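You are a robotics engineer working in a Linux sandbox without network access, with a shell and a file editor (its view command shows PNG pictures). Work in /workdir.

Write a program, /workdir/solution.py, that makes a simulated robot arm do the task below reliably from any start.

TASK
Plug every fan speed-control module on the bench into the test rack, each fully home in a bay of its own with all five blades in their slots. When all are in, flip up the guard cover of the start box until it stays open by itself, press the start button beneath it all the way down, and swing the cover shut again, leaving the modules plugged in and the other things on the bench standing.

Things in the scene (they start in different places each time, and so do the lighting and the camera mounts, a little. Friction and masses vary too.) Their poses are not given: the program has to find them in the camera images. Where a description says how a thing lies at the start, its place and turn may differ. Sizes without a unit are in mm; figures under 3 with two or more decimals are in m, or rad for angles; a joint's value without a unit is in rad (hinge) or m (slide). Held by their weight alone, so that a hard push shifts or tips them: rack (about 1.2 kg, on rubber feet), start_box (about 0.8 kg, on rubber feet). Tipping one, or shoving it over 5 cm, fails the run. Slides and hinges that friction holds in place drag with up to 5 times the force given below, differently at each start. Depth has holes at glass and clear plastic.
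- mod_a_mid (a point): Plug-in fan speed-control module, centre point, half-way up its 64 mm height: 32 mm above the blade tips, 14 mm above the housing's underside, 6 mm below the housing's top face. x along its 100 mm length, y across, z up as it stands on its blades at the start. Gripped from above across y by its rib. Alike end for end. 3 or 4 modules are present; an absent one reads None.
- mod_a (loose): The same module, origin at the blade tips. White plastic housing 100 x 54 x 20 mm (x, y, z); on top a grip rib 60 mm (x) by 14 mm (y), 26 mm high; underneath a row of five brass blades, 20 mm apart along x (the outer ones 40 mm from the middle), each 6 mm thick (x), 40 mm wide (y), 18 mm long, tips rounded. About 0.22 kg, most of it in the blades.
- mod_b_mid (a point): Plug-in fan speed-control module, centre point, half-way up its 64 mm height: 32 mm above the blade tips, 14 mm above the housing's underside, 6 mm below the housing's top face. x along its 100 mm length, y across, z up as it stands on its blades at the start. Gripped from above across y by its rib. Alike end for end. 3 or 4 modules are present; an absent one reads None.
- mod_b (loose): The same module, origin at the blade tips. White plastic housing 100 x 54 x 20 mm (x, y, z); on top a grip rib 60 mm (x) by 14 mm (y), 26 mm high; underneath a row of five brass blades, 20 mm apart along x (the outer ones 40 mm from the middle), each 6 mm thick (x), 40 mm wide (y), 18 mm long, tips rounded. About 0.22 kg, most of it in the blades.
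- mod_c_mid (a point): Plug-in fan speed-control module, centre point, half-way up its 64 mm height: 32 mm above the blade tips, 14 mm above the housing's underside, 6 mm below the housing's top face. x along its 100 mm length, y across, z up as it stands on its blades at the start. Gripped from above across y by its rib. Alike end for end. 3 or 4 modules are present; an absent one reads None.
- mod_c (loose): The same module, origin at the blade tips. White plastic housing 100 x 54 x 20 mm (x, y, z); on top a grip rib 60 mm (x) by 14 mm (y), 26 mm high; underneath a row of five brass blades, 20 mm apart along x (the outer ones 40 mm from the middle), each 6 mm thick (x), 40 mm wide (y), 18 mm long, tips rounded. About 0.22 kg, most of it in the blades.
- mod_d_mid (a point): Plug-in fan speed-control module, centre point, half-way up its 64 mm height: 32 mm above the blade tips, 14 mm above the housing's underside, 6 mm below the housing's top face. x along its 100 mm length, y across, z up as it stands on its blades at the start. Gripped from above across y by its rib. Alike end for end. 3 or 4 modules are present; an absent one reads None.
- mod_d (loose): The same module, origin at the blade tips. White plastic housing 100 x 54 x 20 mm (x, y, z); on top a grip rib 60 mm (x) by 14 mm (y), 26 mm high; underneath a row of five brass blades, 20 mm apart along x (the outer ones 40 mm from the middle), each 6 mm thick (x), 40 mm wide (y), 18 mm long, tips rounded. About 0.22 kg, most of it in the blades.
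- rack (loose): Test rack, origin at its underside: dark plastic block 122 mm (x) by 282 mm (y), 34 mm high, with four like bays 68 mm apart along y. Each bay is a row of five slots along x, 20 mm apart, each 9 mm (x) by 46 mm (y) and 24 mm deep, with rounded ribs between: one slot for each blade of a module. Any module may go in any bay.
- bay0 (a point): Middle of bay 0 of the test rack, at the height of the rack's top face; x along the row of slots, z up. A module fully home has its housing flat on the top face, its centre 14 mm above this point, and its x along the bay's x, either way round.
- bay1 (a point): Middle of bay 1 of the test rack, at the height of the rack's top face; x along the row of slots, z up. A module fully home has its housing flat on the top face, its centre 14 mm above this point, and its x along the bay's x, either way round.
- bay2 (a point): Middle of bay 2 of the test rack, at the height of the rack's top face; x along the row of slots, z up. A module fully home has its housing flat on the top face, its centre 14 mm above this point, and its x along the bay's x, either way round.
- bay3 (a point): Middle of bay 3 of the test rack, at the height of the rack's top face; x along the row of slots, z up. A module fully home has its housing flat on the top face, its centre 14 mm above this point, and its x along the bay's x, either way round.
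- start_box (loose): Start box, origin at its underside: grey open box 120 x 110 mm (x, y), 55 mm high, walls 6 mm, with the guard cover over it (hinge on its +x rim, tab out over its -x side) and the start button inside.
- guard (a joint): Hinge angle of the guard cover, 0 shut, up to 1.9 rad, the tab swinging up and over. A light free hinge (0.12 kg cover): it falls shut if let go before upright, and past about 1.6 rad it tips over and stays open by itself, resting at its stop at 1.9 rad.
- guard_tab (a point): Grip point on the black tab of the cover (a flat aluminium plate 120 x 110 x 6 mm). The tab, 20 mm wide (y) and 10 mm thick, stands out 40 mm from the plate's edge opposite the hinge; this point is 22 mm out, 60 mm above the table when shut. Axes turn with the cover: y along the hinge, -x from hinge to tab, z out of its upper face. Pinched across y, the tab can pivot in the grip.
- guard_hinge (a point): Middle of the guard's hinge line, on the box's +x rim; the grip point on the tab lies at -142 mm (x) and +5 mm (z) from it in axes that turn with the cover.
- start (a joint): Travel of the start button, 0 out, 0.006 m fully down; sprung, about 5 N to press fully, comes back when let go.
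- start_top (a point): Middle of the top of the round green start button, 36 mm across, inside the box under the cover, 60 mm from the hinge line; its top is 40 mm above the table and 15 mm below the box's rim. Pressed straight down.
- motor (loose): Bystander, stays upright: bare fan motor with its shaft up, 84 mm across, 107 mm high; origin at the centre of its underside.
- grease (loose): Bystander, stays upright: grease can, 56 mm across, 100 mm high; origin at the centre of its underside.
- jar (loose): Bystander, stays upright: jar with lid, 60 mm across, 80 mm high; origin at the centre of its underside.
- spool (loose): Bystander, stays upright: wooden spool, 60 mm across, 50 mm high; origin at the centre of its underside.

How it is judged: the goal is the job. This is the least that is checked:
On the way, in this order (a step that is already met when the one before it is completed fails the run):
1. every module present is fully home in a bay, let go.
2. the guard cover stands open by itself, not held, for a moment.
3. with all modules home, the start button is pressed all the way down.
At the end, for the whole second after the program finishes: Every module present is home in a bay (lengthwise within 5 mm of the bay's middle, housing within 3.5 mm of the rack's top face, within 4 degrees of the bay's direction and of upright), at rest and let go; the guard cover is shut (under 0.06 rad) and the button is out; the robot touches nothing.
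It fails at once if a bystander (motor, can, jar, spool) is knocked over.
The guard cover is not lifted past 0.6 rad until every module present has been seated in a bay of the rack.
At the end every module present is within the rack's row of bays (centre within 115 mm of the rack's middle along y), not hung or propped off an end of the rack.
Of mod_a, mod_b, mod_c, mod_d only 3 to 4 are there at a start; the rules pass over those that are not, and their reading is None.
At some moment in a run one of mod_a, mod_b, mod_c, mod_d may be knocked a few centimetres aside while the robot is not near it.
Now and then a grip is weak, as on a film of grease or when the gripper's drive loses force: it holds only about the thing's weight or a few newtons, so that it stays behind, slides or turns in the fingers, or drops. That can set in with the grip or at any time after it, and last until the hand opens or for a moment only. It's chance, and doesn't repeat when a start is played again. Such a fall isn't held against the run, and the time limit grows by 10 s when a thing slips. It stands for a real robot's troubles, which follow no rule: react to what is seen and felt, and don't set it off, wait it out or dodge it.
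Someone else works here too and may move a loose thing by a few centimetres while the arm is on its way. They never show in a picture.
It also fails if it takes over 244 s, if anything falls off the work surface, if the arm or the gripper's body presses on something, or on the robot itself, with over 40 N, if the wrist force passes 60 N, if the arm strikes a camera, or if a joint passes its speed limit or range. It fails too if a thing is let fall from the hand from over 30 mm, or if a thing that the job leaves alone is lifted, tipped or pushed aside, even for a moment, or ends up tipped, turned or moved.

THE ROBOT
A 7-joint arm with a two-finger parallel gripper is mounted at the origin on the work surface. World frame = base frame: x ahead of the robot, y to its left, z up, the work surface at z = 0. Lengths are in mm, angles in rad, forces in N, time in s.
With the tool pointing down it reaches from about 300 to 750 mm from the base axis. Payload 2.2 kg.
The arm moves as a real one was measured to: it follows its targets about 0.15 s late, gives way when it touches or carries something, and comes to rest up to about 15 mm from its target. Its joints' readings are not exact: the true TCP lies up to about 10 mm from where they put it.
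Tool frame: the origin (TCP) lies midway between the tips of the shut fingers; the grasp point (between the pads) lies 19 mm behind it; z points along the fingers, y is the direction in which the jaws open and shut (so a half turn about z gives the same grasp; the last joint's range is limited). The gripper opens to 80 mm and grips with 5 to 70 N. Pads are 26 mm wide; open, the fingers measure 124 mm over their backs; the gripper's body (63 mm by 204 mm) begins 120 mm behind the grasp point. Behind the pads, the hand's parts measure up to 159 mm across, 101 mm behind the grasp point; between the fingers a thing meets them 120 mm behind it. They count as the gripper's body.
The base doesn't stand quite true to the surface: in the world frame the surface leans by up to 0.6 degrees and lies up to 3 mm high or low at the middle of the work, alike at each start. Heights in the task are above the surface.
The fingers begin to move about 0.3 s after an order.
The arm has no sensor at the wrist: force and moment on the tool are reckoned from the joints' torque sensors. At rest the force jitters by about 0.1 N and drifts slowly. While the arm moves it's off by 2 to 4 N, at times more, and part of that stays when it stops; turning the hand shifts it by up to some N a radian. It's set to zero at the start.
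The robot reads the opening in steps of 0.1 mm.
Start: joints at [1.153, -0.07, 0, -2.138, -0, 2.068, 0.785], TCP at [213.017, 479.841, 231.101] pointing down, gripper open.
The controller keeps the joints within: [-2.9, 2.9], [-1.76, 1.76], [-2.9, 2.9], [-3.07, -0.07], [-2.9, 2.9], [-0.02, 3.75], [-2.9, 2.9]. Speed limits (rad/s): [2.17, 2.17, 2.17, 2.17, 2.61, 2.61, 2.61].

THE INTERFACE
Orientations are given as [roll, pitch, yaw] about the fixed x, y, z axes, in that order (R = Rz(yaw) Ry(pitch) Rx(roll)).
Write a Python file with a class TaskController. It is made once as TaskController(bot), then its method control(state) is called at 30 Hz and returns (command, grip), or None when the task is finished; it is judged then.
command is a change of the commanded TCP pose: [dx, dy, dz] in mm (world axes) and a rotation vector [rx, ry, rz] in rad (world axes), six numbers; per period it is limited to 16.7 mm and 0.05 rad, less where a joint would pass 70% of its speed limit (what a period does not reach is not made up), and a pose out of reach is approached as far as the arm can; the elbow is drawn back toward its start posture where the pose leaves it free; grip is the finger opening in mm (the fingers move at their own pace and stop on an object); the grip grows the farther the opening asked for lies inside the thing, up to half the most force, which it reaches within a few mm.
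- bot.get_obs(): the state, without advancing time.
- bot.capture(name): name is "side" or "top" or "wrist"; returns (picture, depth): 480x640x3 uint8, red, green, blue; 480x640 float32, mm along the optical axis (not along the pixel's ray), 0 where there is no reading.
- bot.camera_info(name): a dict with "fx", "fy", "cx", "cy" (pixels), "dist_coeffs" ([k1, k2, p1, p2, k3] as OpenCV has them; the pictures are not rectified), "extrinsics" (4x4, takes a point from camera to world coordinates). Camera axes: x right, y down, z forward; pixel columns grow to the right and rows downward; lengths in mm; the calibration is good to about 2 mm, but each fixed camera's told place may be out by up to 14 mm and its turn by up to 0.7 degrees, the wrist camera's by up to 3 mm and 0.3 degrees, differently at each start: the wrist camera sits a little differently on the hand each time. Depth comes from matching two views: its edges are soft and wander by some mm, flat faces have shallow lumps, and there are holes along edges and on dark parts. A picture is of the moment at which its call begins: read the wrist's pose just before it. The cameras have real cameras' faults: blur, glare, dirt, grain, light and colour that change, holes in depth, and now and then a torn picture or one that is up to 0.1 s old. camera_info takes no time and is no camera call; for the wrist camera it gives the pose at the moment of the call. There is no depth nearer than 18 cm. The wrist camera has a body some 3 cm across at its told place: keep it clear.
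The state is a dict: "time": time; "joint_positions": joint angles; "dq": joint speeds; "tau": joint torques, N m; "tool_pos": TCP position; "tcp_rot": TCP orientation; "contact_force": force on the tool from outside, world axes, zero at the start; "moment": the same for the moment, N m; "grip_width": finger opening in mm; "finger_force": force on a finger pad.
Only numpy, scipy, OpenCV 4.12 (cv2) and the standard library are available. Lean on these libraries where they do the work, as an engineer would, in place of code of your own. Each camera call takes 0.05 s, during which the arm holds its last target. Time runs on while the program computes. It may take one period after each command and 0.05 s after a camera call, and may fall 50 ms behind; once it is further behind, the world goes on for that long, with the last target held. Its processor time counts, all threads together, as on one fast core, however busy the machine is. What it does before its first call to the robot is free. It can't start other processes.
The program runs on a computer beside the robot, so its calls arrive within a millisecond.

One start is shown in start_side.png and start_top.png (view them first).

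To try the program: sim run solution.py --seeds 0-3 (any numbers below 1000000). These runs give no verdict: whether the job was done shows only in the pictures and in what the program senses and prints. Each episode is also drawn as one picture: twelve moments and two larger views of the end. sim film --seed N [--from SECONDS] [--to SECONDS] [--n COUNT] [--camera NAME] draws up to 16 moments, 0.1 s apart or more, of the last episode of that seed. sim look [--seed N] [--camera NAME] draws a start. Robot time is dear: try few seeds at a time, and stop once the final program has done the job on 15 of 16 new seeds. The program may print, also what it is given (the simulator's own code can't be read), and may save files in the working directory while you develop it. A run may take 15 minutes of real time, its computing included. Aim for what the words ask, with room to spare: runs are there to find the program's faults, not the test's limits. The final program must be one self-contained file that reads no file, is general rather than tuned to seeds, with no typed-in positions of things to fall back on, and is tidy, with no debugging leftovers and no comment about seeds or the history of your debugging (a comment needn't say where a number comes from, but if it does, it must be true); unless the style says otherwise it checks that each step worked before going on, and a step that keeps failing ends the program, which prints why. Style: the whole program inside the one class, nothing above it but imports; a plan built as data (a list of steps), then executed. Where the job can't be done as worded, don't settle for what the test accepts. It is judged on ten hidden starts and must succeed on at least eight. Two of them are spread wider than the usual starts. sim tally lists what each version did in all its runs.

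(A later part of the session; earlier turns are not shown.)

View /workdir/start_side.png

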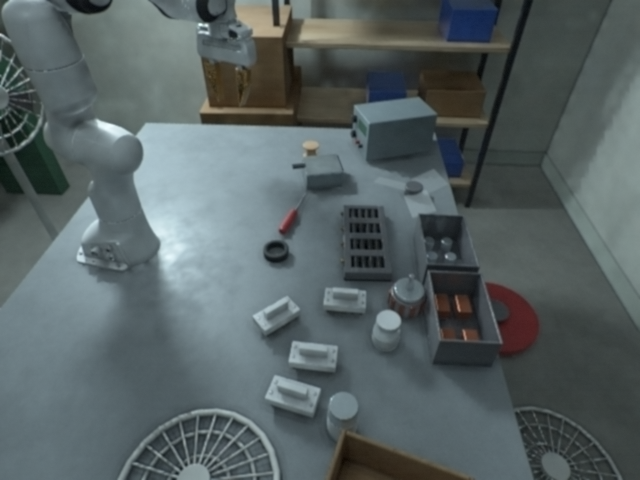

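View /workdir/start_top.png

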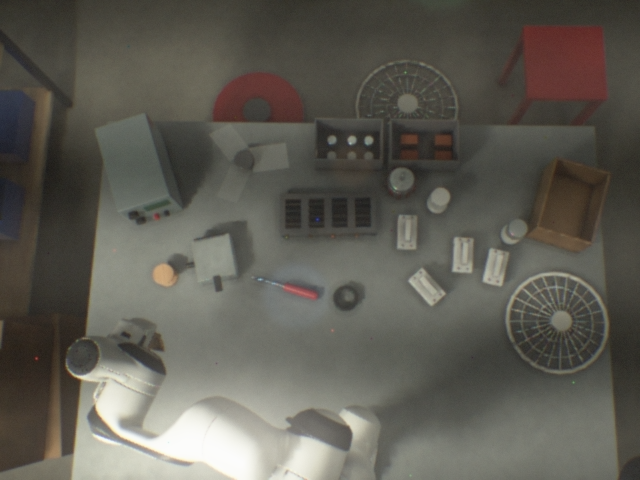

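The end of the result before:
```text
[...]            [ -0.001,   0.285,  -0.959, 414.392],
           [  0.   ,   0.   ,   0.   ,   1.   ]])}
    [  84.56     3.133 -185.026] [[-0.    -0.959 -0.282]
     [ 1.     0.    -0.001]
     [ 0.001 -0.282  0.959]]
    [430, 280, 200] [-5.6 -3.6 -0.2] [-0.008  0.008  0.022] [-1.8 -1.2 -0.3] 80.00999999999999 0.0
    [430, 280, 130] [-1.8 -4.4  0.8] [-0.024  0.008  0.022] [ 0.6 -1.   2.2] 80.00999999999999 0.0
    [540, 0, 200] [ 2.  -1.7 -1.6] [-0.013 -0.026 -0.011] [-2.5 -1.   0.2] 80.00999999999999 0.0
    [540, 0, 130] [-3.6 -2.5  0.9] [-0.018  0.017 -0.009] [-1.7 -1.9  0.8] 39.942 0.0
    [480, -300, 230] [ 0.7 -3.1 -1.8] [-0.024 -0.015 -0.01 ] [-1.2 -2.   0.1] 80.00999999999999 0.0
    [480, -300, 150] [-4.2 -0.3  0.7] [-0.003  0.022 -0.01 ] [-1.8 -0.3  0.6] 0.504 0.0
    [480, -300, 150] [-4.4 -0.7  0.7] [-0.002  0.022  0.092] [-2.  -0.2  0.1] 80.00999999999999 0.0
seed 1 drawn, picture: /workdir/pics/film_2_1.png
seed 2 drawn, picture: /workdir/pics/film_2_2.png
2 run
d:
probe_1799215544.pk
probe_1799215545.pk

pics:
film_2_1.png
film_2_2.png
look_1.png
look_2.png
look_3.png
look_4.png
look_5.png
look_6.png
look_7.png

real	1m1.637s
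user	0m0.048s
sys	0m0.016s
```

```bash
cd /workdir; mv d/probe_*44.pk d/p1.pk; mv d/probe_*45.pk d/p2.pk; cat > v.py <<'E'
import pickle,cv2,numpy as np,sys
def cloud(d,i):
    u,v=np.meshgrid(np.arange(640.),np.arange(480.))
    K=np.array([[i['fx'],0,i['cx']],[0,i['fy'],i['cy']],[0,0,1]])
    r=cv2.undistortPoints(np.dstack([u,v]).reshape(-1,1,2),K,np.array(i['dist_coeffs'])).reshape(480,640,2)
    P=np.dstack([r*d[...,None],d]); E=np.array(i['extrinsics'])
    return P@E[:3,:3].T+E[:3,3]
def hm(d,i):
    z=cloud(d,i)[...,2]; c=cv2.applyColorMap(np.clip((z+15)*255/100,0,255).astype(np.uint8),cv2.COLORMAP_TURBO); c[d==0]=0; return c
if __name__=='__main__':
  for f in '12':
    D,L=pickle.load(open(f'd/p{f}.pk','rb'))
    r=[np.vstack([D[k][0][...,::-1],hm(D[k][1],D[k][2])]) for k in ['top','w1','w3','w4','w5','w6']]
    cv2.imwrite(f'm{f}.png',np.vstack([np.hstack(r[:3]),np.hstack(r[3:])]))
E
python3 v.py
```

View /workdir/m1.png

View /workdir/m2.png

View /workdir/pics/film_2_1.png

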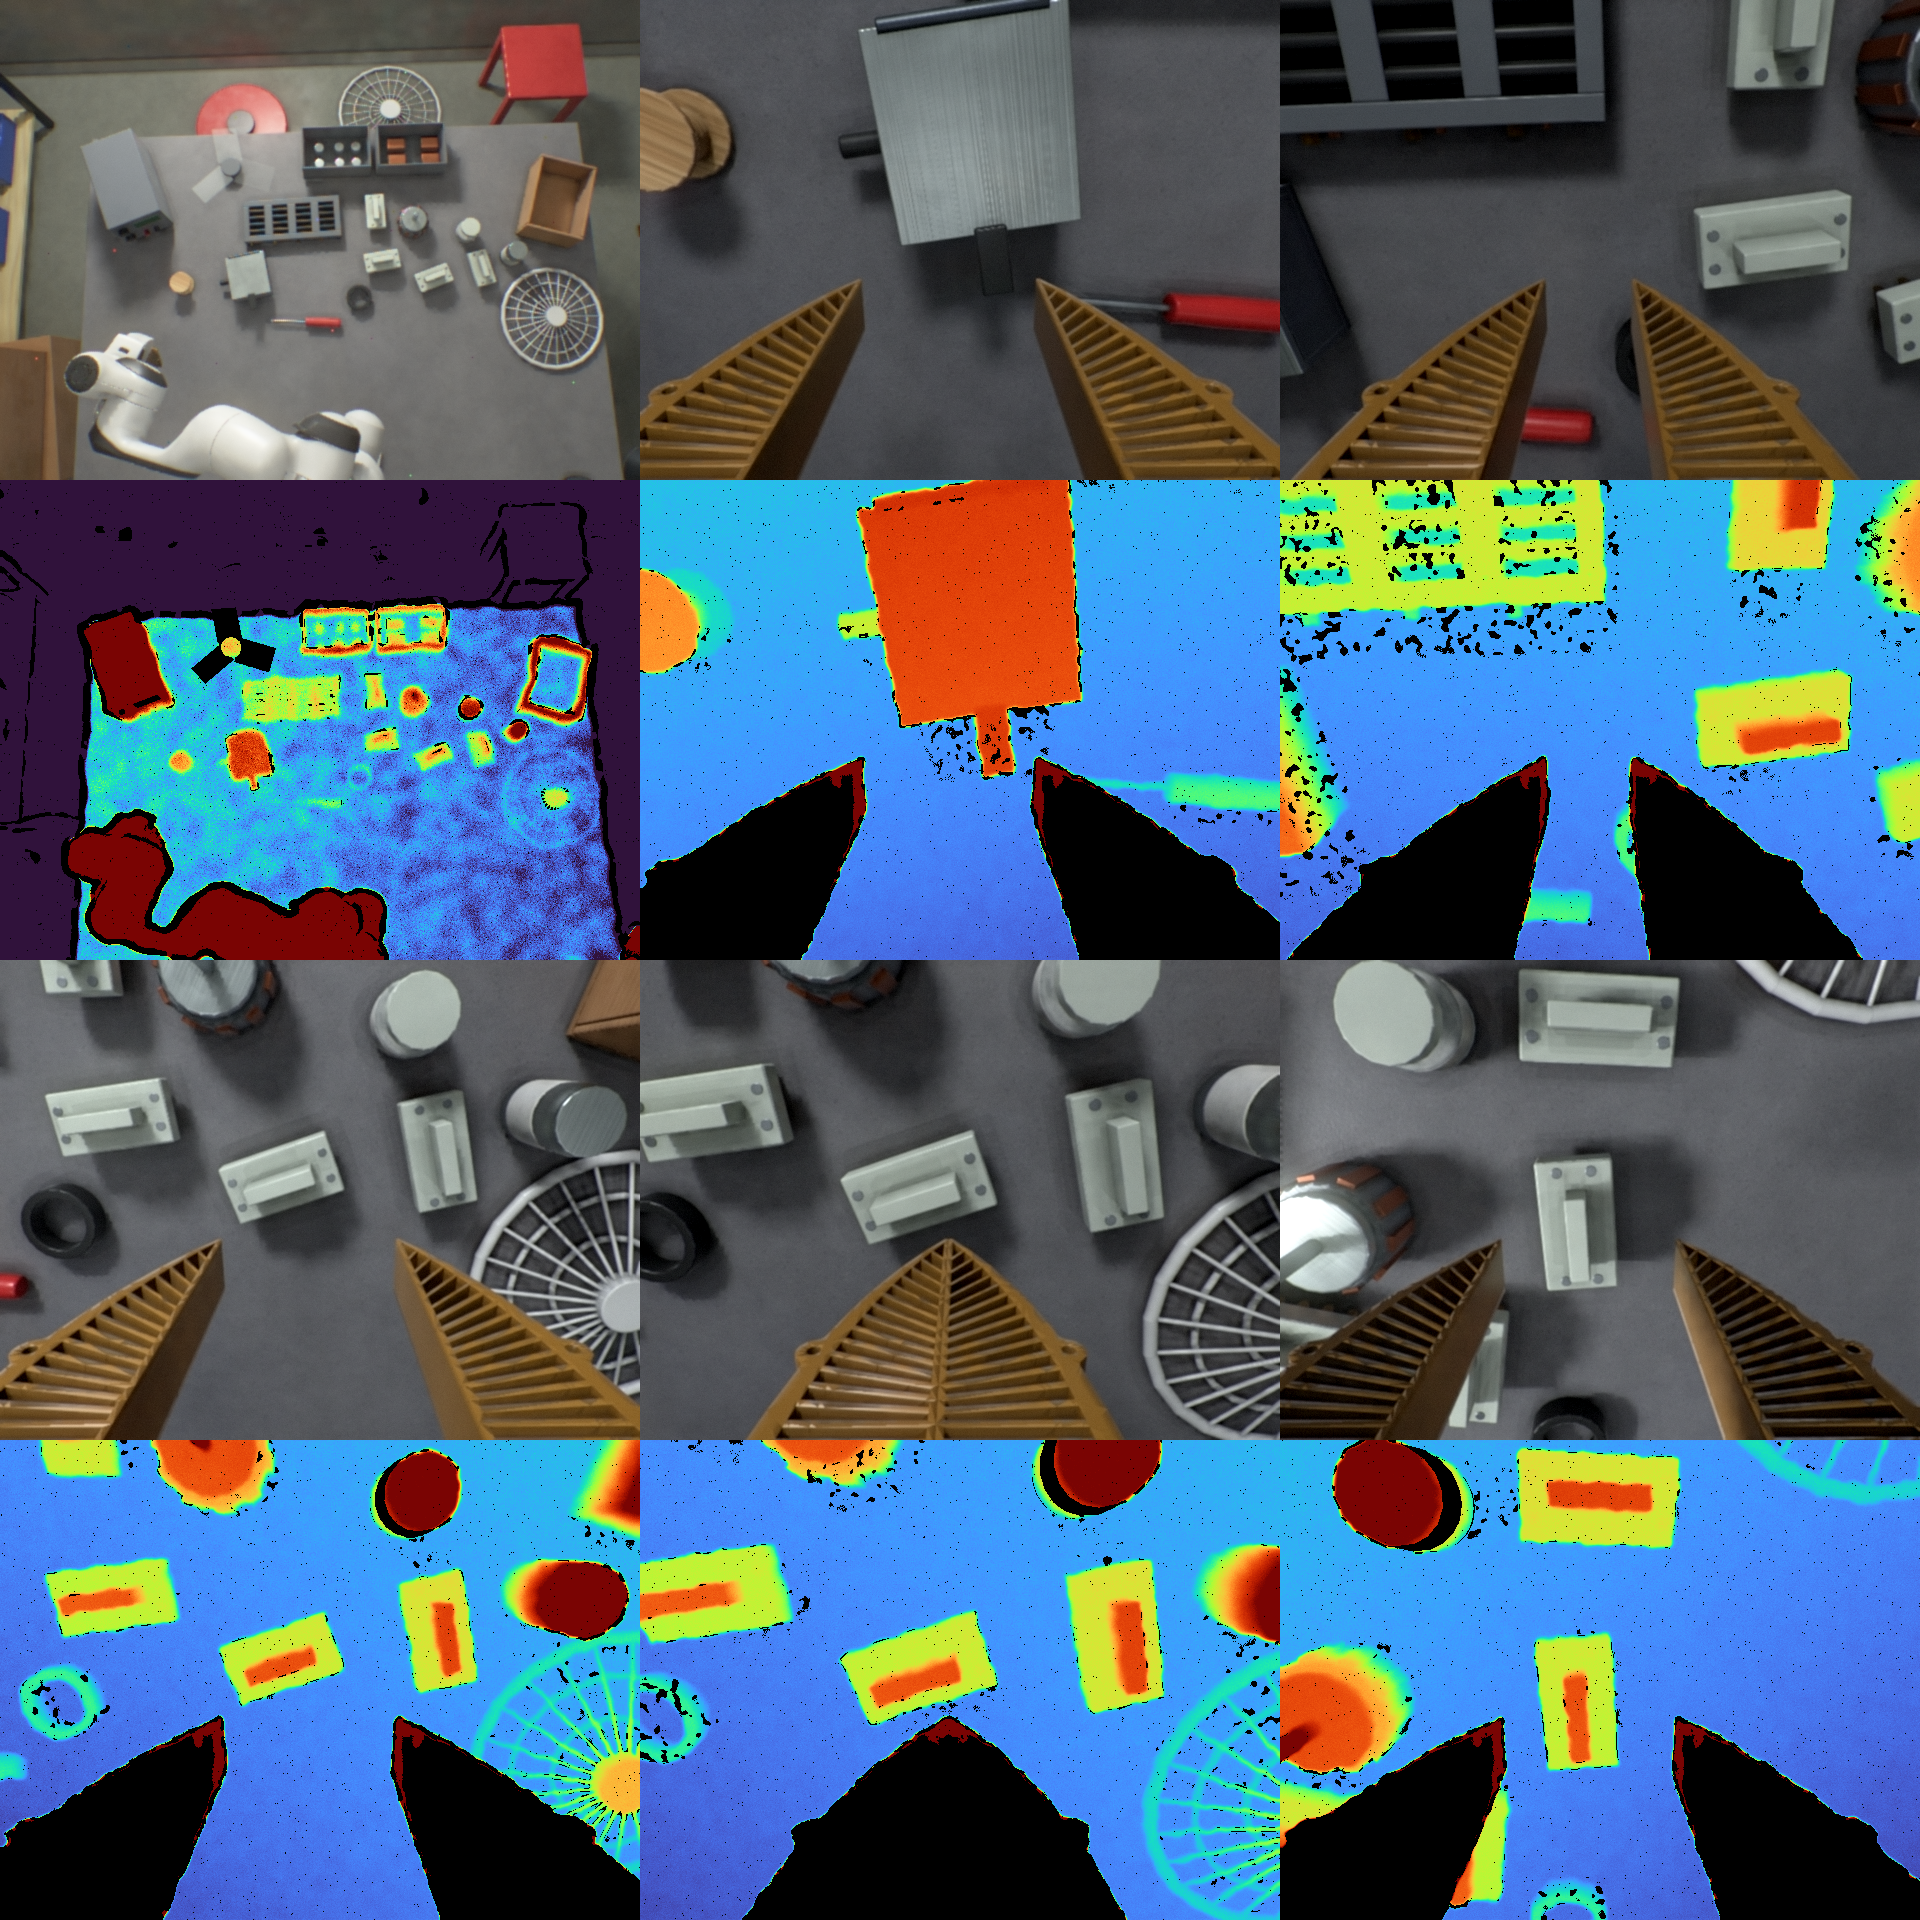

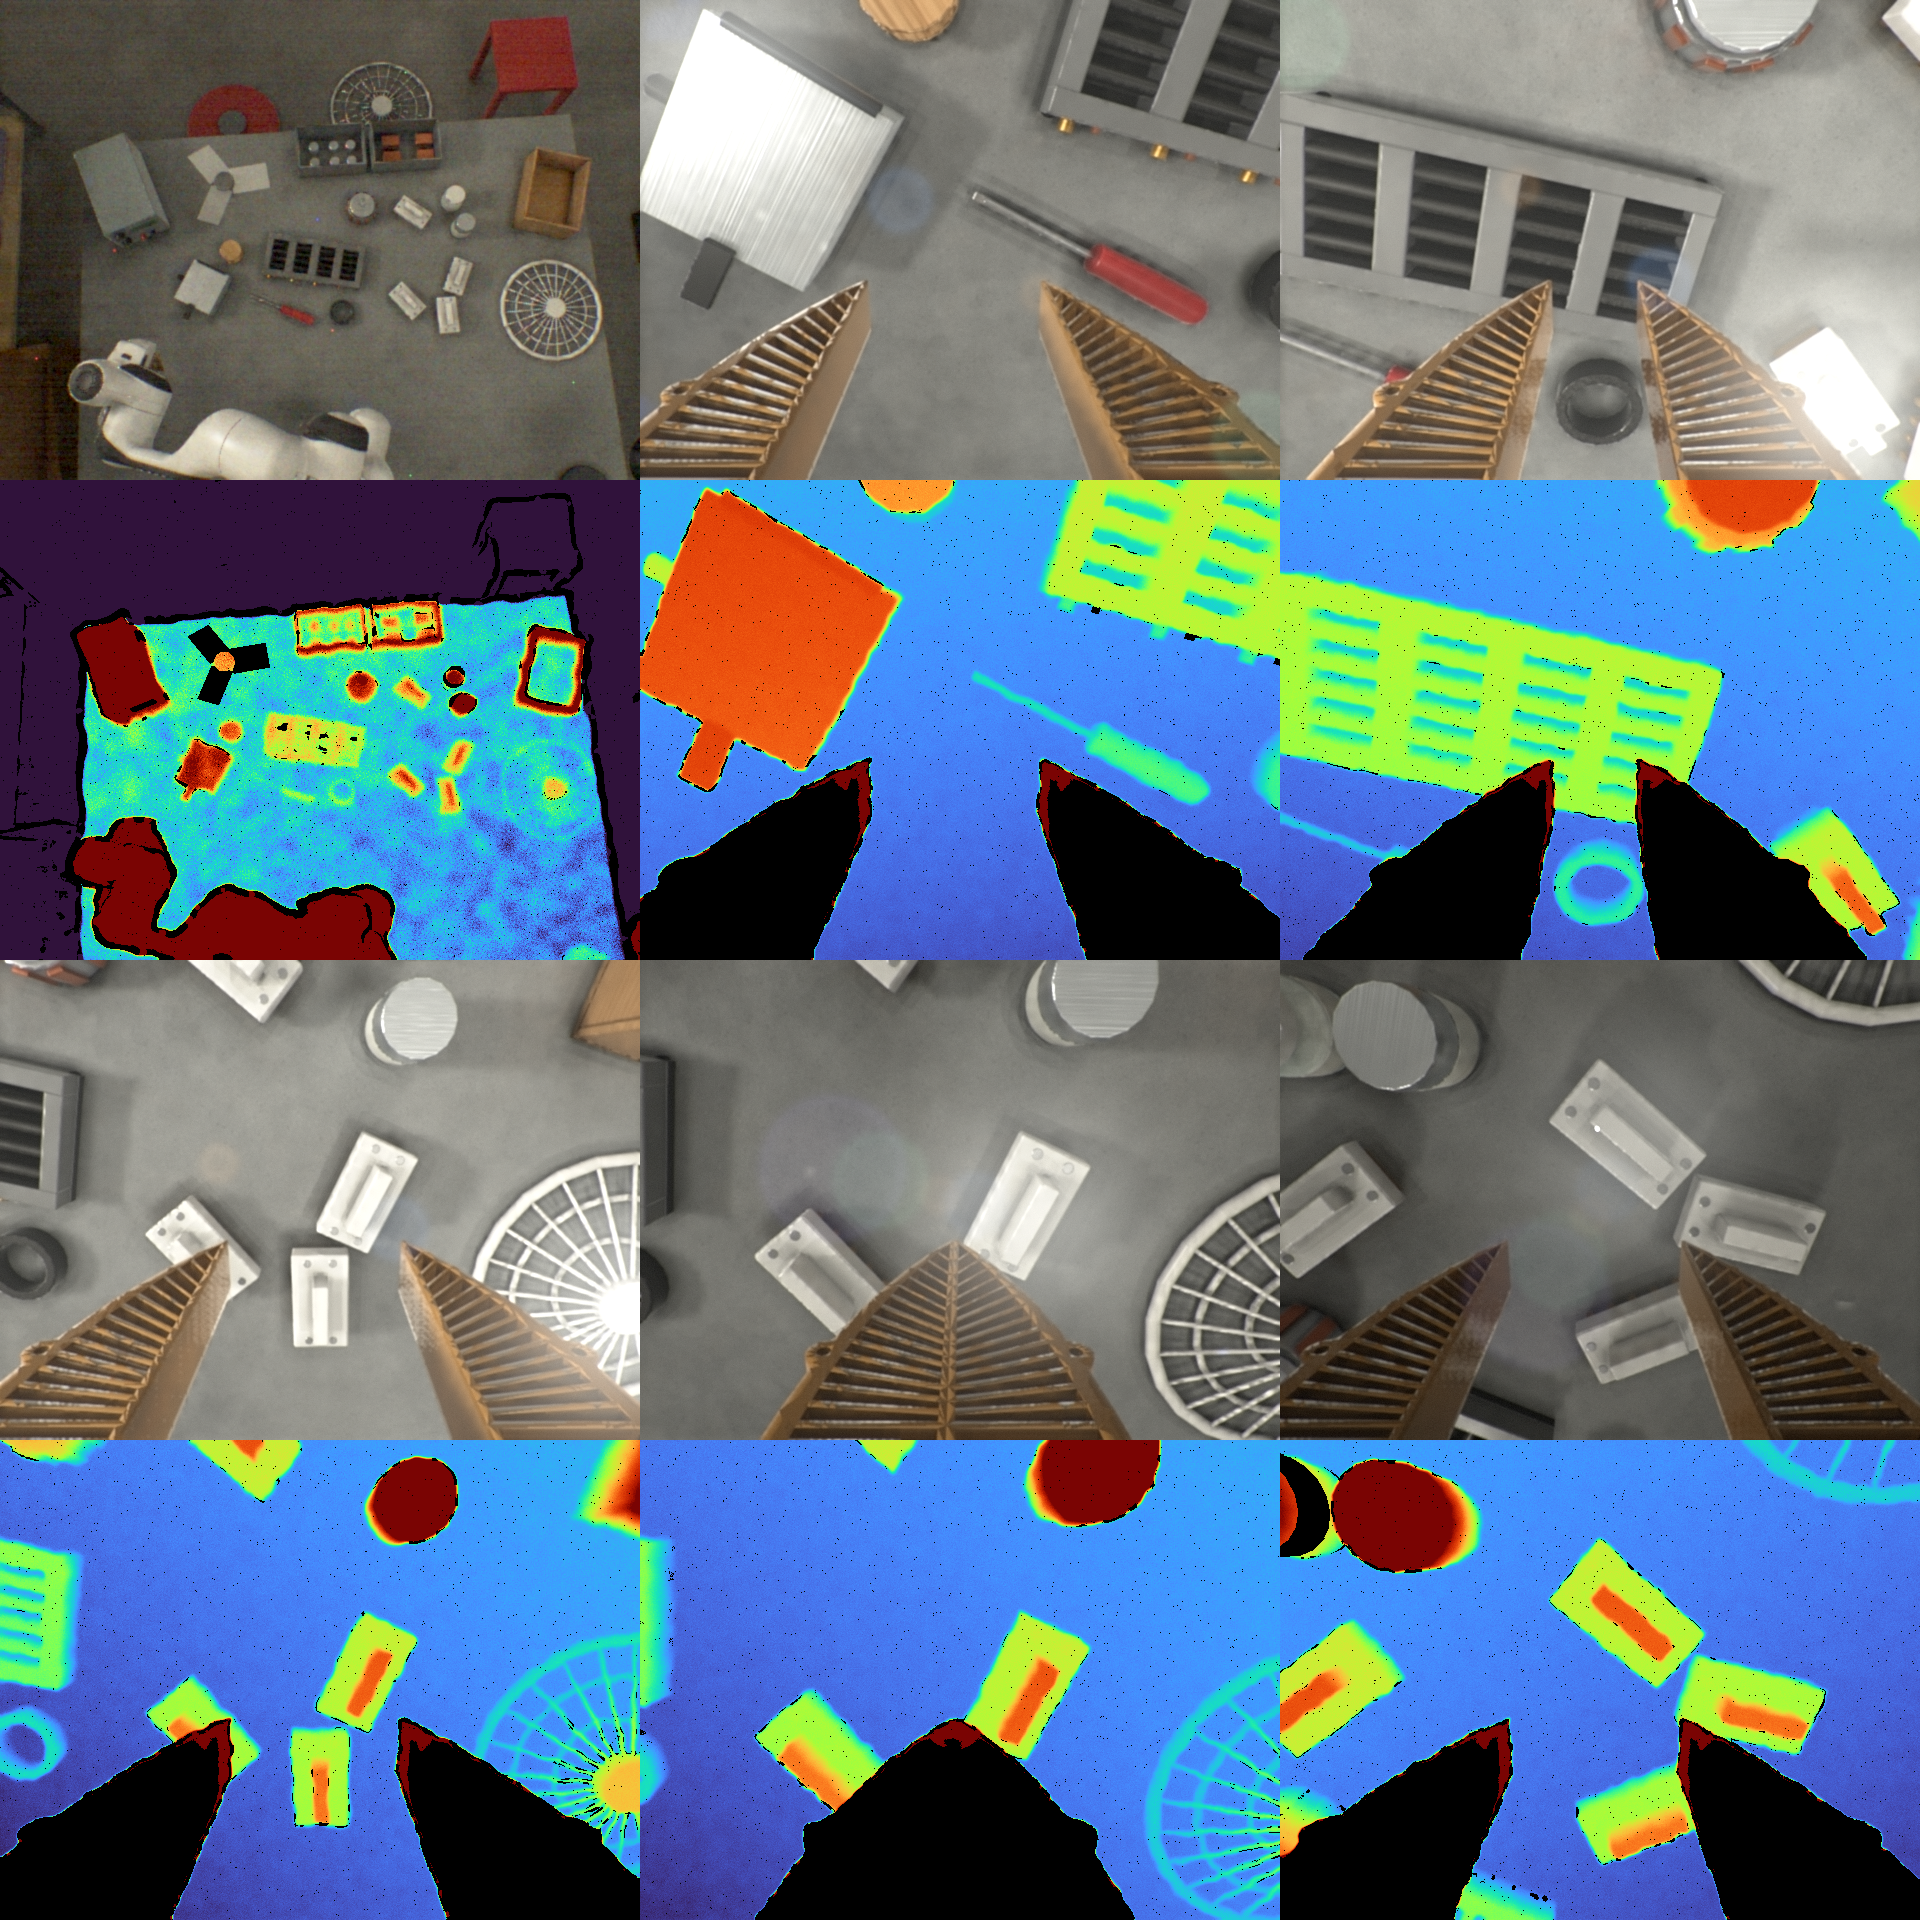

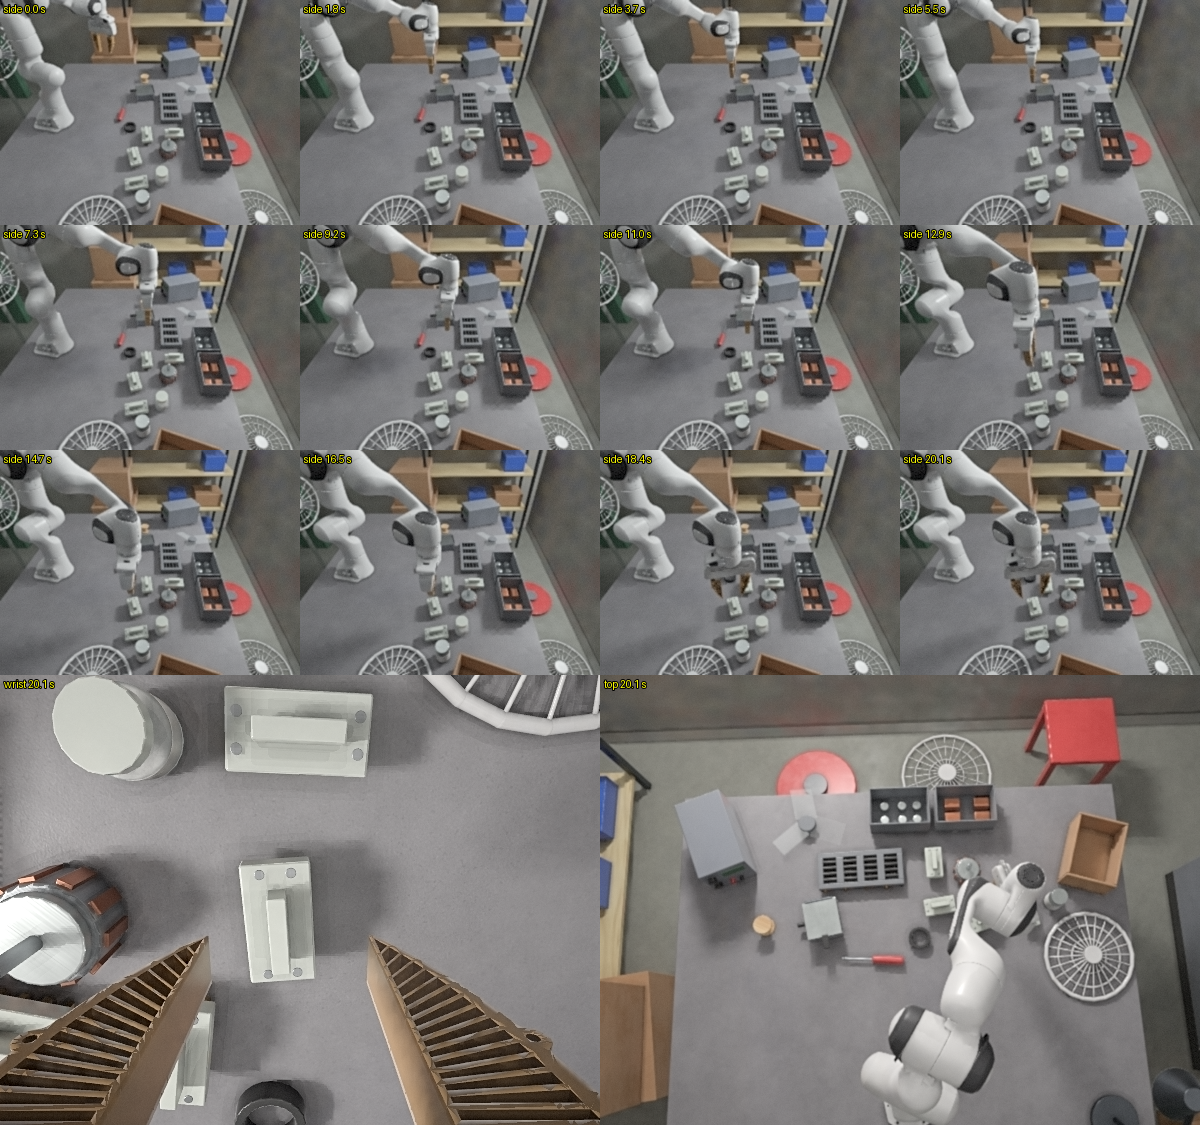

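```bash
cd /workdir; cat > a.py <<'E'
from v import *
from scipy.spatial.transform import Rotation as Rot
np.set_printoptions(suppress=True,precision=2,linewidth=170)
for f in '12':
    D,L=pickle.load(open(f'd/p{f}.pk','rb'))
    for k in ['top','side','wrist']+[f'w{i}' for i in range(7)]+['w6b']:
        p,d,i,o=D[k]; P=cloud(d,i); m=(d>0)&(abs(P[...,2])<25)&(P[...,0]<850)&(abs(P[...,1])<700); Q=P[m][::7]
        c0=o['tool_pos'][:2] if k[0]=='w' else np.array([500,0])
        A=np.c_[Q[:,:2]-c0,np.ones(len(Q))]; w=np.ones(len(Q),bool)
        for t in range(8):
            c=np.linalg.lstsq(A[w],Q[w,2],rcond=None)[0]; r=Q[:,2]-A@c; w=abs(r)<3*np.median(abs(r))
        B=np.c_[A,A[:,0]**2/1e4,A[:,1]**2/1e4,A[:,0]*A[:,1]/1e4]; c2=np.linalg.lstsq(B[w],Q[w,2],rcond=None)[0]
        h=P[...,2]-((P[...,:2]-c0)@c[:2]+c[2])
        def mode(a,b):
            x=h[(d>0)&(h>a)&(h<b)]
            if len(x)<500: return 0
            H,e=np.histogram(x,np.arange(a,b,.25)); return e[H.argmax()]+.125
        print(f,k,np.degrees(c[:2]),round(c[2],1),round(r[w].std(),2),c2[3:],mode(30,36),mode(36,42),mode(55,70))
    for k in ['w5','w3','w6']:
        p,d,i,o=D[k]; P=cloud(d,i); T=Rot.from_euler('xyz',o['tcp_rot']).inv().apply(P[(d>0)&(d<215)]-o['tool_pos']); T=T[(abs(T[:,0])<25)&(abs(T[:,1])<60)]
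        for z in range(-24,6,3):
            s=T[(T[:,2]>z)&(T[:,2]<z+3)]
            if len(s)>3: print(k,z,len(s),np.percentile(s[:,0],[3,50,97]),np.percentile(s[:,1],[3,50,97]))
for p,s in L[70:230:4]: print(round(s['time'],2),p,s['tool_pos']-p,np.degrees(s['tcp_rot']),s['contact_force'])
E
python3 a.py
```

```text
1 top [0.4  0.72] 6.1 5.22 [-0.05  0.02 -0.01] 30.875 36.125 58.125
1 side [0.2  0.13] -7.0 2.38 [ 0.01 -0.   -0.01] 32.125 37.875 61.625
1 wrist [1.55 1.  ] 4.2 0.77 [-0.   -0.01 -0.  ] 0 0 65.875
1 w0 [1.81 0.43] 4.9 0.74 [ 0. -0. -0.] 32.125 0 61.875
1 w1 [1.79 0.49] 4.8 0.67 [0. 0. 0.] 32.375 0 62.125
1 w2 [ 1.64 -0.3 ] 5.1 0.76 [-0.01  0.   -0.01] 33.875 37.875 61.875
1 w3 [ 1.62 -0.3 ] 4.8 0.69 [ 0.   -0.01  0.  ] 34.125 37.875 63.875
1 w4 [ 1.05 -0.9 ] 3.5 0.82 [-0.01  0.01  0.01] 35.625 37.875 62.625
1 w5 [ 1.04 -0.89] 3.2 0.73 [0.   0.01 0.01] 35.625 37.875 63.875
1 w6 [ 1.24 -0.9 ] 3.0 0.71 [-0.    0.02  0.01] 35.625 37.875 61.875
1 w6b [ 1.25 -0.89] 3.0 0.7 [0.   0.01 0.01] 35.625 37.875 62.125
w5 -24 7 [-11.59  -8.34   0.32] [-42.19 -28.19  32.04]
w5 -21 86 [-8.06 10.04 12.04] [-24.01   0.04  28.52]
w5 -18 185 [-3.31 10.63 12.07] [-16.32  -3.55  12.87]
w5 -15 96 [-11.18  10.77  12.05] [-39.51  -3.71  12.58]
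w5 -12 110 [-9.15 10.44 12.23] [-19.63  -2.49  13.95]
w5 -9 115 [-6.4  10.46 12.37] [-18.31  -2.55  20.16]
w5 -6 40 [-5.48 10.45 12.23] [-27.05  -2.86   6.77]
w5 -3 27 [-11.82   7.78  11.43] [-25.16  -2.72  20.44]
w5 0 19 [-13.92   4.34   9.86] [-31.78  -1.01  28.53]
w5 3 13 [-8.32  5.52  9.67] [-28.86  -7.25   4.26]
w3 -24 42 [-20.97  -5.6    2.04] [-46.26 -22.47  48.23]
w3 -21 166 [-16.29   6.88  11.39] [-44.41 -22.48  28.86]
w3 -18 293 [-10.07   9.8   11.78] [-35.03 -22.3   30.16]
w3 -15 167 [-14.51   9.43  11.79] [-33.33 -22.1   39.3 ]
w3 -12 168 [-12.15   9.56  11.44] [-31.52 -22.62  29.27]
w3 -9 122 [-12.77  10.09  12.01] [-36.99  17.62  31.6 ]
w3 -6 74 [-14.99   5.27  11.74] [-31.05 -22.64  42.68]
w3 -3 67 [-20.36   2.08  11.14] [-51.69  17.73  41.49]
w3 0 50 [-23.01  -2.2   10.05] [-48.41 -22.98  37.2 ]
w3 3 30 [-11.14   6.07   9.05] [-42.71  18.53  44.96]
w6 -24 85 [-18.25  -6.51   1.81] [-44.32 -41.8   38.47]
w6 -21 251 [-13.27   6.64  11.6 ] [-51.19 -41.84  45.86]
w6 -18 382 [-11.03   8.74  12.14] [-50.61  36.94  46.69]
w6 -15 236 [-14.21   6.25  12.05] [-51.12 -41.95  49.1 ]
w6 -12 231 [-14.13   8.41  11.62] [-49.45 -42.22  43.94]
w6 -9 136 [-12.17   7.47  11.58] [-50.44 -42.36  45.77]
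w6 -6 80 [-19.31   5.65  11.06] [-54.29 -42.97  49.01]
w6 -3 54 [-16.42   3.3   10.23] [-51.01  37.9   44.71]
w6 0 48 [-22.37  -1.77   9.36] [-52.84 -43.86  47.73]
w6 3 34 [-12.79   4.25   8.12] [-54.04 -44.5   44.64]
2 top [0.81 0.33] 13.1 5.07 [-0.03  0.03 -0.06] 31.625 37.125 57.375
2 side [1.06 0.54] 0.9 2.42 [-0.01  0.01  0.01] 34.375 37.375 64.375
2 wrist [1.78 0.99] 1.1 0.78 [-0.    0.   -0.01] 32.625 39.625 62.375
2 w0 [1.89 0.22] 2.0 0.76 [0. 0. 0.] 34.125 36.125 62.375
2 w1 [1.88 0.28] 2.4 0.69 [ 0.01 -0.   -0.  ] 34.375 36.125 62.125
2 w2 [ 1.71 -0.51] 2.1 0.77 [-0.01 -0.    0.  ] 34.125 38.125 62.375
2 w3 [ 1.71 -0.51] 2.3 0.72 [-0.01 -0.01  0.01] 34.375 38.125 62.375
2 w4 [ 1.14 -1.1 ] 0.3 0.83 [0.   0.01 0.02] 34.375 38.125 64.125
2 w5 [ 1.13 -1.1 ] 0.4 0.72 [0.   0.01 0.02] 34.125 38.375 64.375
2 w6 [ 1.06 -1.04] 0.4 0.71 [-0. -0. -0.] 34.125 38.125 64.125
2 w6b [ 1.06 -1.03] 0.4 0.71 [-0.    0.01 -0.  ] 34.125 38.375 64.125
w5 -21 111 [-4.4   8.01 10.7 ] [-21.98   0.27  21.19]
w5 -18 220 [ 2.24  8.88 10.74] [-16.74   0.87  13.76]
w5 -15 152 [ 6.83  9.46 10.86] [-11.45   0.62  10.29]
w5 -12 94 [ 2.94  9.32 10.93] [-16.4   -0.28  10.74]
w5 -9 125 [ 3.84  9.02 10.92] [-11.06  -0.34   7.87]
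w5 -6 88 [-4.19  9.37 10.67] [-20.92   0.5    8.51]
w5 -3 35 [-5.75  8.14 10.49] [-23.     0.92  22.51]
w5 0 13 [-2.19  7.33  8.9 ] [-18.9   -1.94  10.35]
w5 3 15 [-9.18  6.5   8.36] [-23.4   -0.56  18.27]
w3 -24 53 [-17.58  -8.19   1.56] [-36.   -19.64  56.7 ]
w3 -21 171 [-10.33   6.76  10.18] [-41.06 -19.83  34.26]
w3 -18 319 [-9.99  8.28 10.2 ] [-36.71 -19.83  32.36]
w3 -15 235 [-16.8    8.44  10.59] [-33.1  -19.55  30.91]
w3 -12 164 [-15.49   8.26  10.43] [-32.19 -19.95  35.55]
w3 -9 165 [-11.55   8.26  10.11] [-36.49 -19.96  30.99]
w3 -6 104 [-19.51   7.25  10.11] [-45.03  20.37  46.86]
w3 -3 56 [-18.2    4.92   9.57] [-47.56 -20.89  39.74]
w3 0 51 [-19.91  -2.17   8.26] [-51.05 -20.93  38.32]
w3 3 30 [-19.77  -2.11   7.25] [-52.61 -20.76  39.14]
w6 -24 83 [-19.94  -7.86   0.26] [-42.5  -39.41  40.99]
w6 -21 248 [-14.45   4.64  10.5 ] [-51.79 -39.49  51.  ]
w6 -18 401 [-13.22   7.09  10.58] [-49.65 -39.35  48.8 ]
w6 -15 302 [-13.8    7.44  10.72] [-49.66 -39.77  47.38]
w6 -12 233 [-15.6    6.71  10.66] [-52.17  39.52  48.09]
w6 -9 200 [-16.73   6.95  10.39] [-48.3  -39.78  49.7 ]
w6 -6 114 [-19.04   1.97  10.26] [-51.54 -39.96  46.55]
w6 -3 57 [-19.79   1.76   9.53] [-52.89 -40.56  50.22]
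w6 0 46 [-20.27   0.69   8.27] [-49.28  40.98  49.64]
w6 3 53 [-21.7   -1.54   7.82] [-47.63 -41.4   48.09]
2.53 [430. 280. 200.] [-5.73 -3.43 -0.3 ] [179.6    0.48   1.29] [-1.85 -0.92 -0.72]
2.67 [430. 280. 200.] [-5.65 -3.56 -0.26] [179.57   0.46   1.29] [-1.89 -1.12 -0.58]
2.95 [430.   280.   199.57] [-5.5  -3.78  0.23] [179.53   0.43   1.27] [-1.67 -1.13 -0.55]
3.08 [430.   280.   197.04] [-5.49 -3.8   2.69] [179.51   0.42   1.27] [-1.51 -1.22 -0.44]
3.22 [430.   280.   191.47] [-5.57 -4.    7.31] [179.42   0.48   1.27] [-1.3  -1.53  0.08]
3.35 [430.   280.   182.93] [-4.9  -3.96 12.61] [179.28   0.55   1.26] [-0.21 -1.72  1.04]
3.48 [430.   280.   172.23] [-3.77 -3.72 16.3 ] [179.09   0.62   1.24] [-0.41 -1.93  1.44]
3.62 [430.   280.   160.64] [-3.39 -3.95 16.94] [178.91   0.68   1.24] [ 0.03 -2.06  1.74]
3.75 [430.   280.   149.59] [-3.29 -4.34 15.84] [178.77   0.68   1.24] [-1.9  -1.11  1.24]
3.88 [430.   280.   140.41] [-3.14 -4.66 13.45] [178.68   0.64   1.24] [-0.9  -1.03  1.19]
4.02 [430.   280.   134.05] [-2.91 -4.86  9.77] [178.61   0.59   1.25] [-0.79 -1.76  0.21]
4.15 [430.   280.   130.81] [-2.58 -4.91  5.51] [178.57   0.54   1.26] [-0.66 -2.1   0.83]
4.28 [430.   280.   130.01] [-2.22 -4.8   2.02] [178.56   0.5    1.26] [-0.34 -1.27  1.54]
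4.42 [430. 280. 130.] [-1.95 -4.6   0.8 ] [178.58   0.48   1.26] [ 0.6  -1.17  1.87]
4.55 [430. 280. 130.] [-1.77 -4.52  0.86] [178.6    0.45   1.25] [ 0.56 -0.96  2.  ]
4.68 [430. 280. 130.] [-1.75 -4.5   0.85] [178.61   0.45   1.25] [ 0.5  -1.03  2.05]
4.82 [430. 280. 130.] [-1.79 -4.47  0.82] [178.61   0.45   1.25] [ 0.65 -0.92  2.07]
4.95 [430. 280. 130.] [-1.79 -4.44  0.84] [178.62   0.45   1.25] [ 0.6  -0.91  2.05]
5.08 [430. 280. 130.] [-1.81 -4.42  0.83] [178.62   0.46   1.26] [ 0.68 -0.99  2.02]
5.22 [430. 280. 130.] [-1.8  -4.41  0.85] [178.62   0.46   1.26] [ 0.52 -0.99  2.04]
5.35 [430.01 279.97 130.01] [-1.81 -4.4   0.82] [178.63   0.46   1.25] [ 0.58 -0.95  2.19]
5.63 [431.27 276.77 130.81] [-3.06 -1.21  0.03] [178.63   0.47   1.25] [ 0.47 -0.91  2.18]
5.77 [436.37 263.78 134.05] [-7.54 10.81 -3.21] [178.63   0.46   1.12] [-0.04 -0.83  2.28]
5.9 [446.36 238.37 140.41] [-13.4   29.67  -9.56] [178.63   0.46   0.27] [-2.61  1.28  0.7 ]
6.03 [460.78 201.66 149.59] [-15.97  48.18 -16.19] [178.8    0.26  -0.52] [-1.66  1.17 -0.92]
6.17 [478.15 157.45 160.64] [-13.94  59.05 -19.55] [179.26  -0.37  -0.95] [-1.16  0.19 -0.46]
6.3 [496.36 111.07 172.23] [-13.26  60.63 -20.07] [179.66  -0.85  -1.27] [ 0.23 -1.89 -0.41]
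6.43 [513.18  68.28 182.93] [-15.12  54.69 -18.83] [-180.     -1.18   -1.44] [-1.91 -1.04 -0.26]
6.57 [526.59  34.12 191.47] [-13.62  43.32 -14.34] [-179.85   -1.56   -1.46] [-0.67 -1.   -0.84]
6.7 [535.35  11.84 197.04] [-10.41  27.86  -7.62] [-179.9    -1.89   -1.34] [-0.29 -2.38 -0.66]
6.83 [539.33   1.71 199.57] [-5.68 11.78 -2.02] [179.87  -2.03  -1.14] [-1.06 -2.19  1.06]
6.97 [540.   0. 200.] [-0.68  0.27 -0.14] [179.56  -1.89  -0.92] [-1.22 -1.24  0.37]
7.1 [540.   0. 200.] [ 1.77 -3.03 -1.05] [179.34  -1.65  -0.77] [-1.98 -1.73  0.3 ]
7.23 [540.   0. 200.] [ 2.1  -1.62 -1.87] [179.27  -1.5   -0.6 ] [-2.56 -1.18  0.61]
7.37 [540.   0. 200.] [ 2.04 -1.12 -1.74] [179.26  -1.48  -0.54] [-2.58 -0.8   0.68]
7.5 [540.   0. 200.] [ 2.07 -1.66 -1.61] [179.26  -1.47  -0.6 ] [-2.67 -0.82  0.47]
7.63 [540.   0. 200.] [ 2.05 -1.79 -1.62] [179.25  -1.47  -0.61] [-2.74 -0.9   0.37]
7.77 [540.   0. 200.] [ 2.04 -1.66 -1.6 ] [179.25  -1.47  -0.59] [-2.61 -0.9   0.29]
7.9 [540.   0. 200.] [ 2.03 -1.67 -1.61] [179.24  -1.47  -0.59] [-2.77 -0.9   0.15]
8.18 [540.     0.   199.94] [ 2.02 -1.79 -1.53] [179.23  -1.47  -0.6 ] [-2.57 -1.02  0.34]
```

```bash
cd /workdir; cat > b.py <<'E'
from v import *
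np.set_printoptions(suppress=True,precision=0,linewidth=200)
D,L=pickle.load(open('d/p1.pk','rb'))
p,d,i,o=D['w6']
for r in (230,260,290):
  print(d[r,248:270]);print(p[r,248:270,1]); print(d[r,324:346]);print(p[r,324:346,1])
for c in (280,300):
  print(d[186:208,c]);print(p[186:208,c,1]);print(d[318:340,c]);print(p[318:340,c,1])
print(np.std((d-D['w6b'][1])[150:190,350:450][(d*D['w6b'][1])[150:190,350:450]>0]))
r=[np.vstack([D[k][0][...,::-1],hm(D[k][1],D[k][2])]) for k in ['w0','w2']]
cv2.imwrite('m.png',np.hstack(r))
E
python3 b.py
```

View /workdir/m.png

```text
[342. 345. 343. 343. 343. 344. 342. 341. 337.   0. 315. 307. 305. 303. 304. 305. 303. 303. 304. 305. 304. 303.]
[ 85  83  87  80  85  80  80  97 156 207 219 202 188 188 188 191 186 187 187 180 179 180]
[307. 307. 306. 305. 306. 307. 307. 309. 312.   0. 331.   0. 344.   0. 344. 346. 345. 345. 346. 345. 346. 345.]
[112 112 110 111 111 113 116 100  84  60  43  33  36  33  37  39  38  41  39  39  38  37]
[350. 350. 351. 351. 350. 351. 351. 350. 350. 348. 345. 338. 330. 322. 315. 311. 311. 310. 312. 311. 311. 310.]
[ 99  90  95  95  93  93  93  93  94  91  97 137 196 211 200 191 187 188 188 188 186 181]
[312. 312. 313. 312. 312. 313. 312. 314. 318. 326. 339. 348. 351. 353. 353. 355. 354. 354. 354. 356. 353. 353.]
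[ 91  94  96  95 100 101  99 105  97  83  72  48  33  32  30  34  38  38  37  42  41  41]
[358. 358. 358. 361. 359. 359. 358. 358. 359. 359. 360. 357. 357. 357. 352.   0. 332. 323. 318. 318. 318. 318.]
[106 104  97 102 101 102  97  99  97  95  95  96  95  95 133 188 209 203 194 194 191 187]
[318. 319. 320. 319. 320. 320. 320. 321. 321. 321. 324. 329. 340. 351. 359. 360. 362. 361. 363. 362. 361. 361.]
[ 89  93  95  94  97  99  99  99 102 101  89  82  65  42  34  33  32  37  38  42  39  41]
[334. 331. 334. 334. 334. 334. 335. 335. 333. 325. 318. 311. 307. 306. 302. 300. 298. 298. 299. 298. 299. 298.]
[ 84  82  80  76  74  76  70  74  72  76  77  80  78  83  87 107 137 164 175 176 179 175]
[324. 324. 325. 325. 326. 325. 328. 328. 328. 329. 334.   0. 358. 366. 372. 372. 373. 373. 370. 374. 374. 374.]
[175 182 185 179 177 179 182 185 185 183 181 156 107  80  76  73  71  74  65  65  61  62]
[333. 332. 333. 335. 334. 336. 334.   0. 332.   0. 324. 315. 308. 304. 302. 300. 300. 299. 297. 299. 300. 299.]
[ 55  43  39  30  25  22  19  26  39  61  73  76  79 101 135 151 170 182 181 183 183 177]
[297. 299. 301. 302.   0. 318. 325. 328. 332. 340. 355. 365. 370. 371. 372. 372. 373. 373. 375. 374. 373. 376.]
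[198 199 193 181 170 165 167 173 171 168 136 107  96  99  94  96 101 100  96  93  96  89]
1.0159816
```

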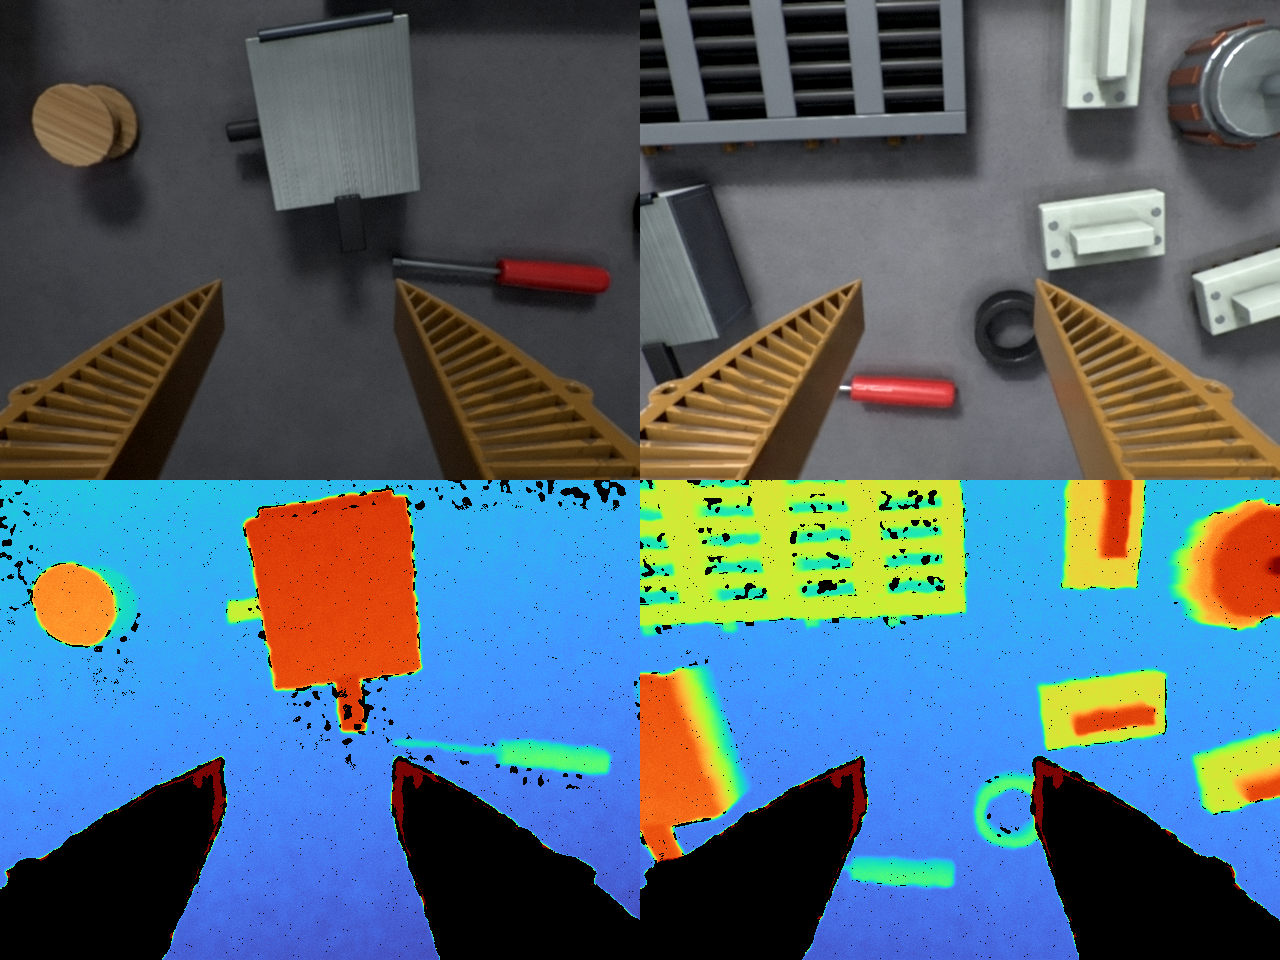

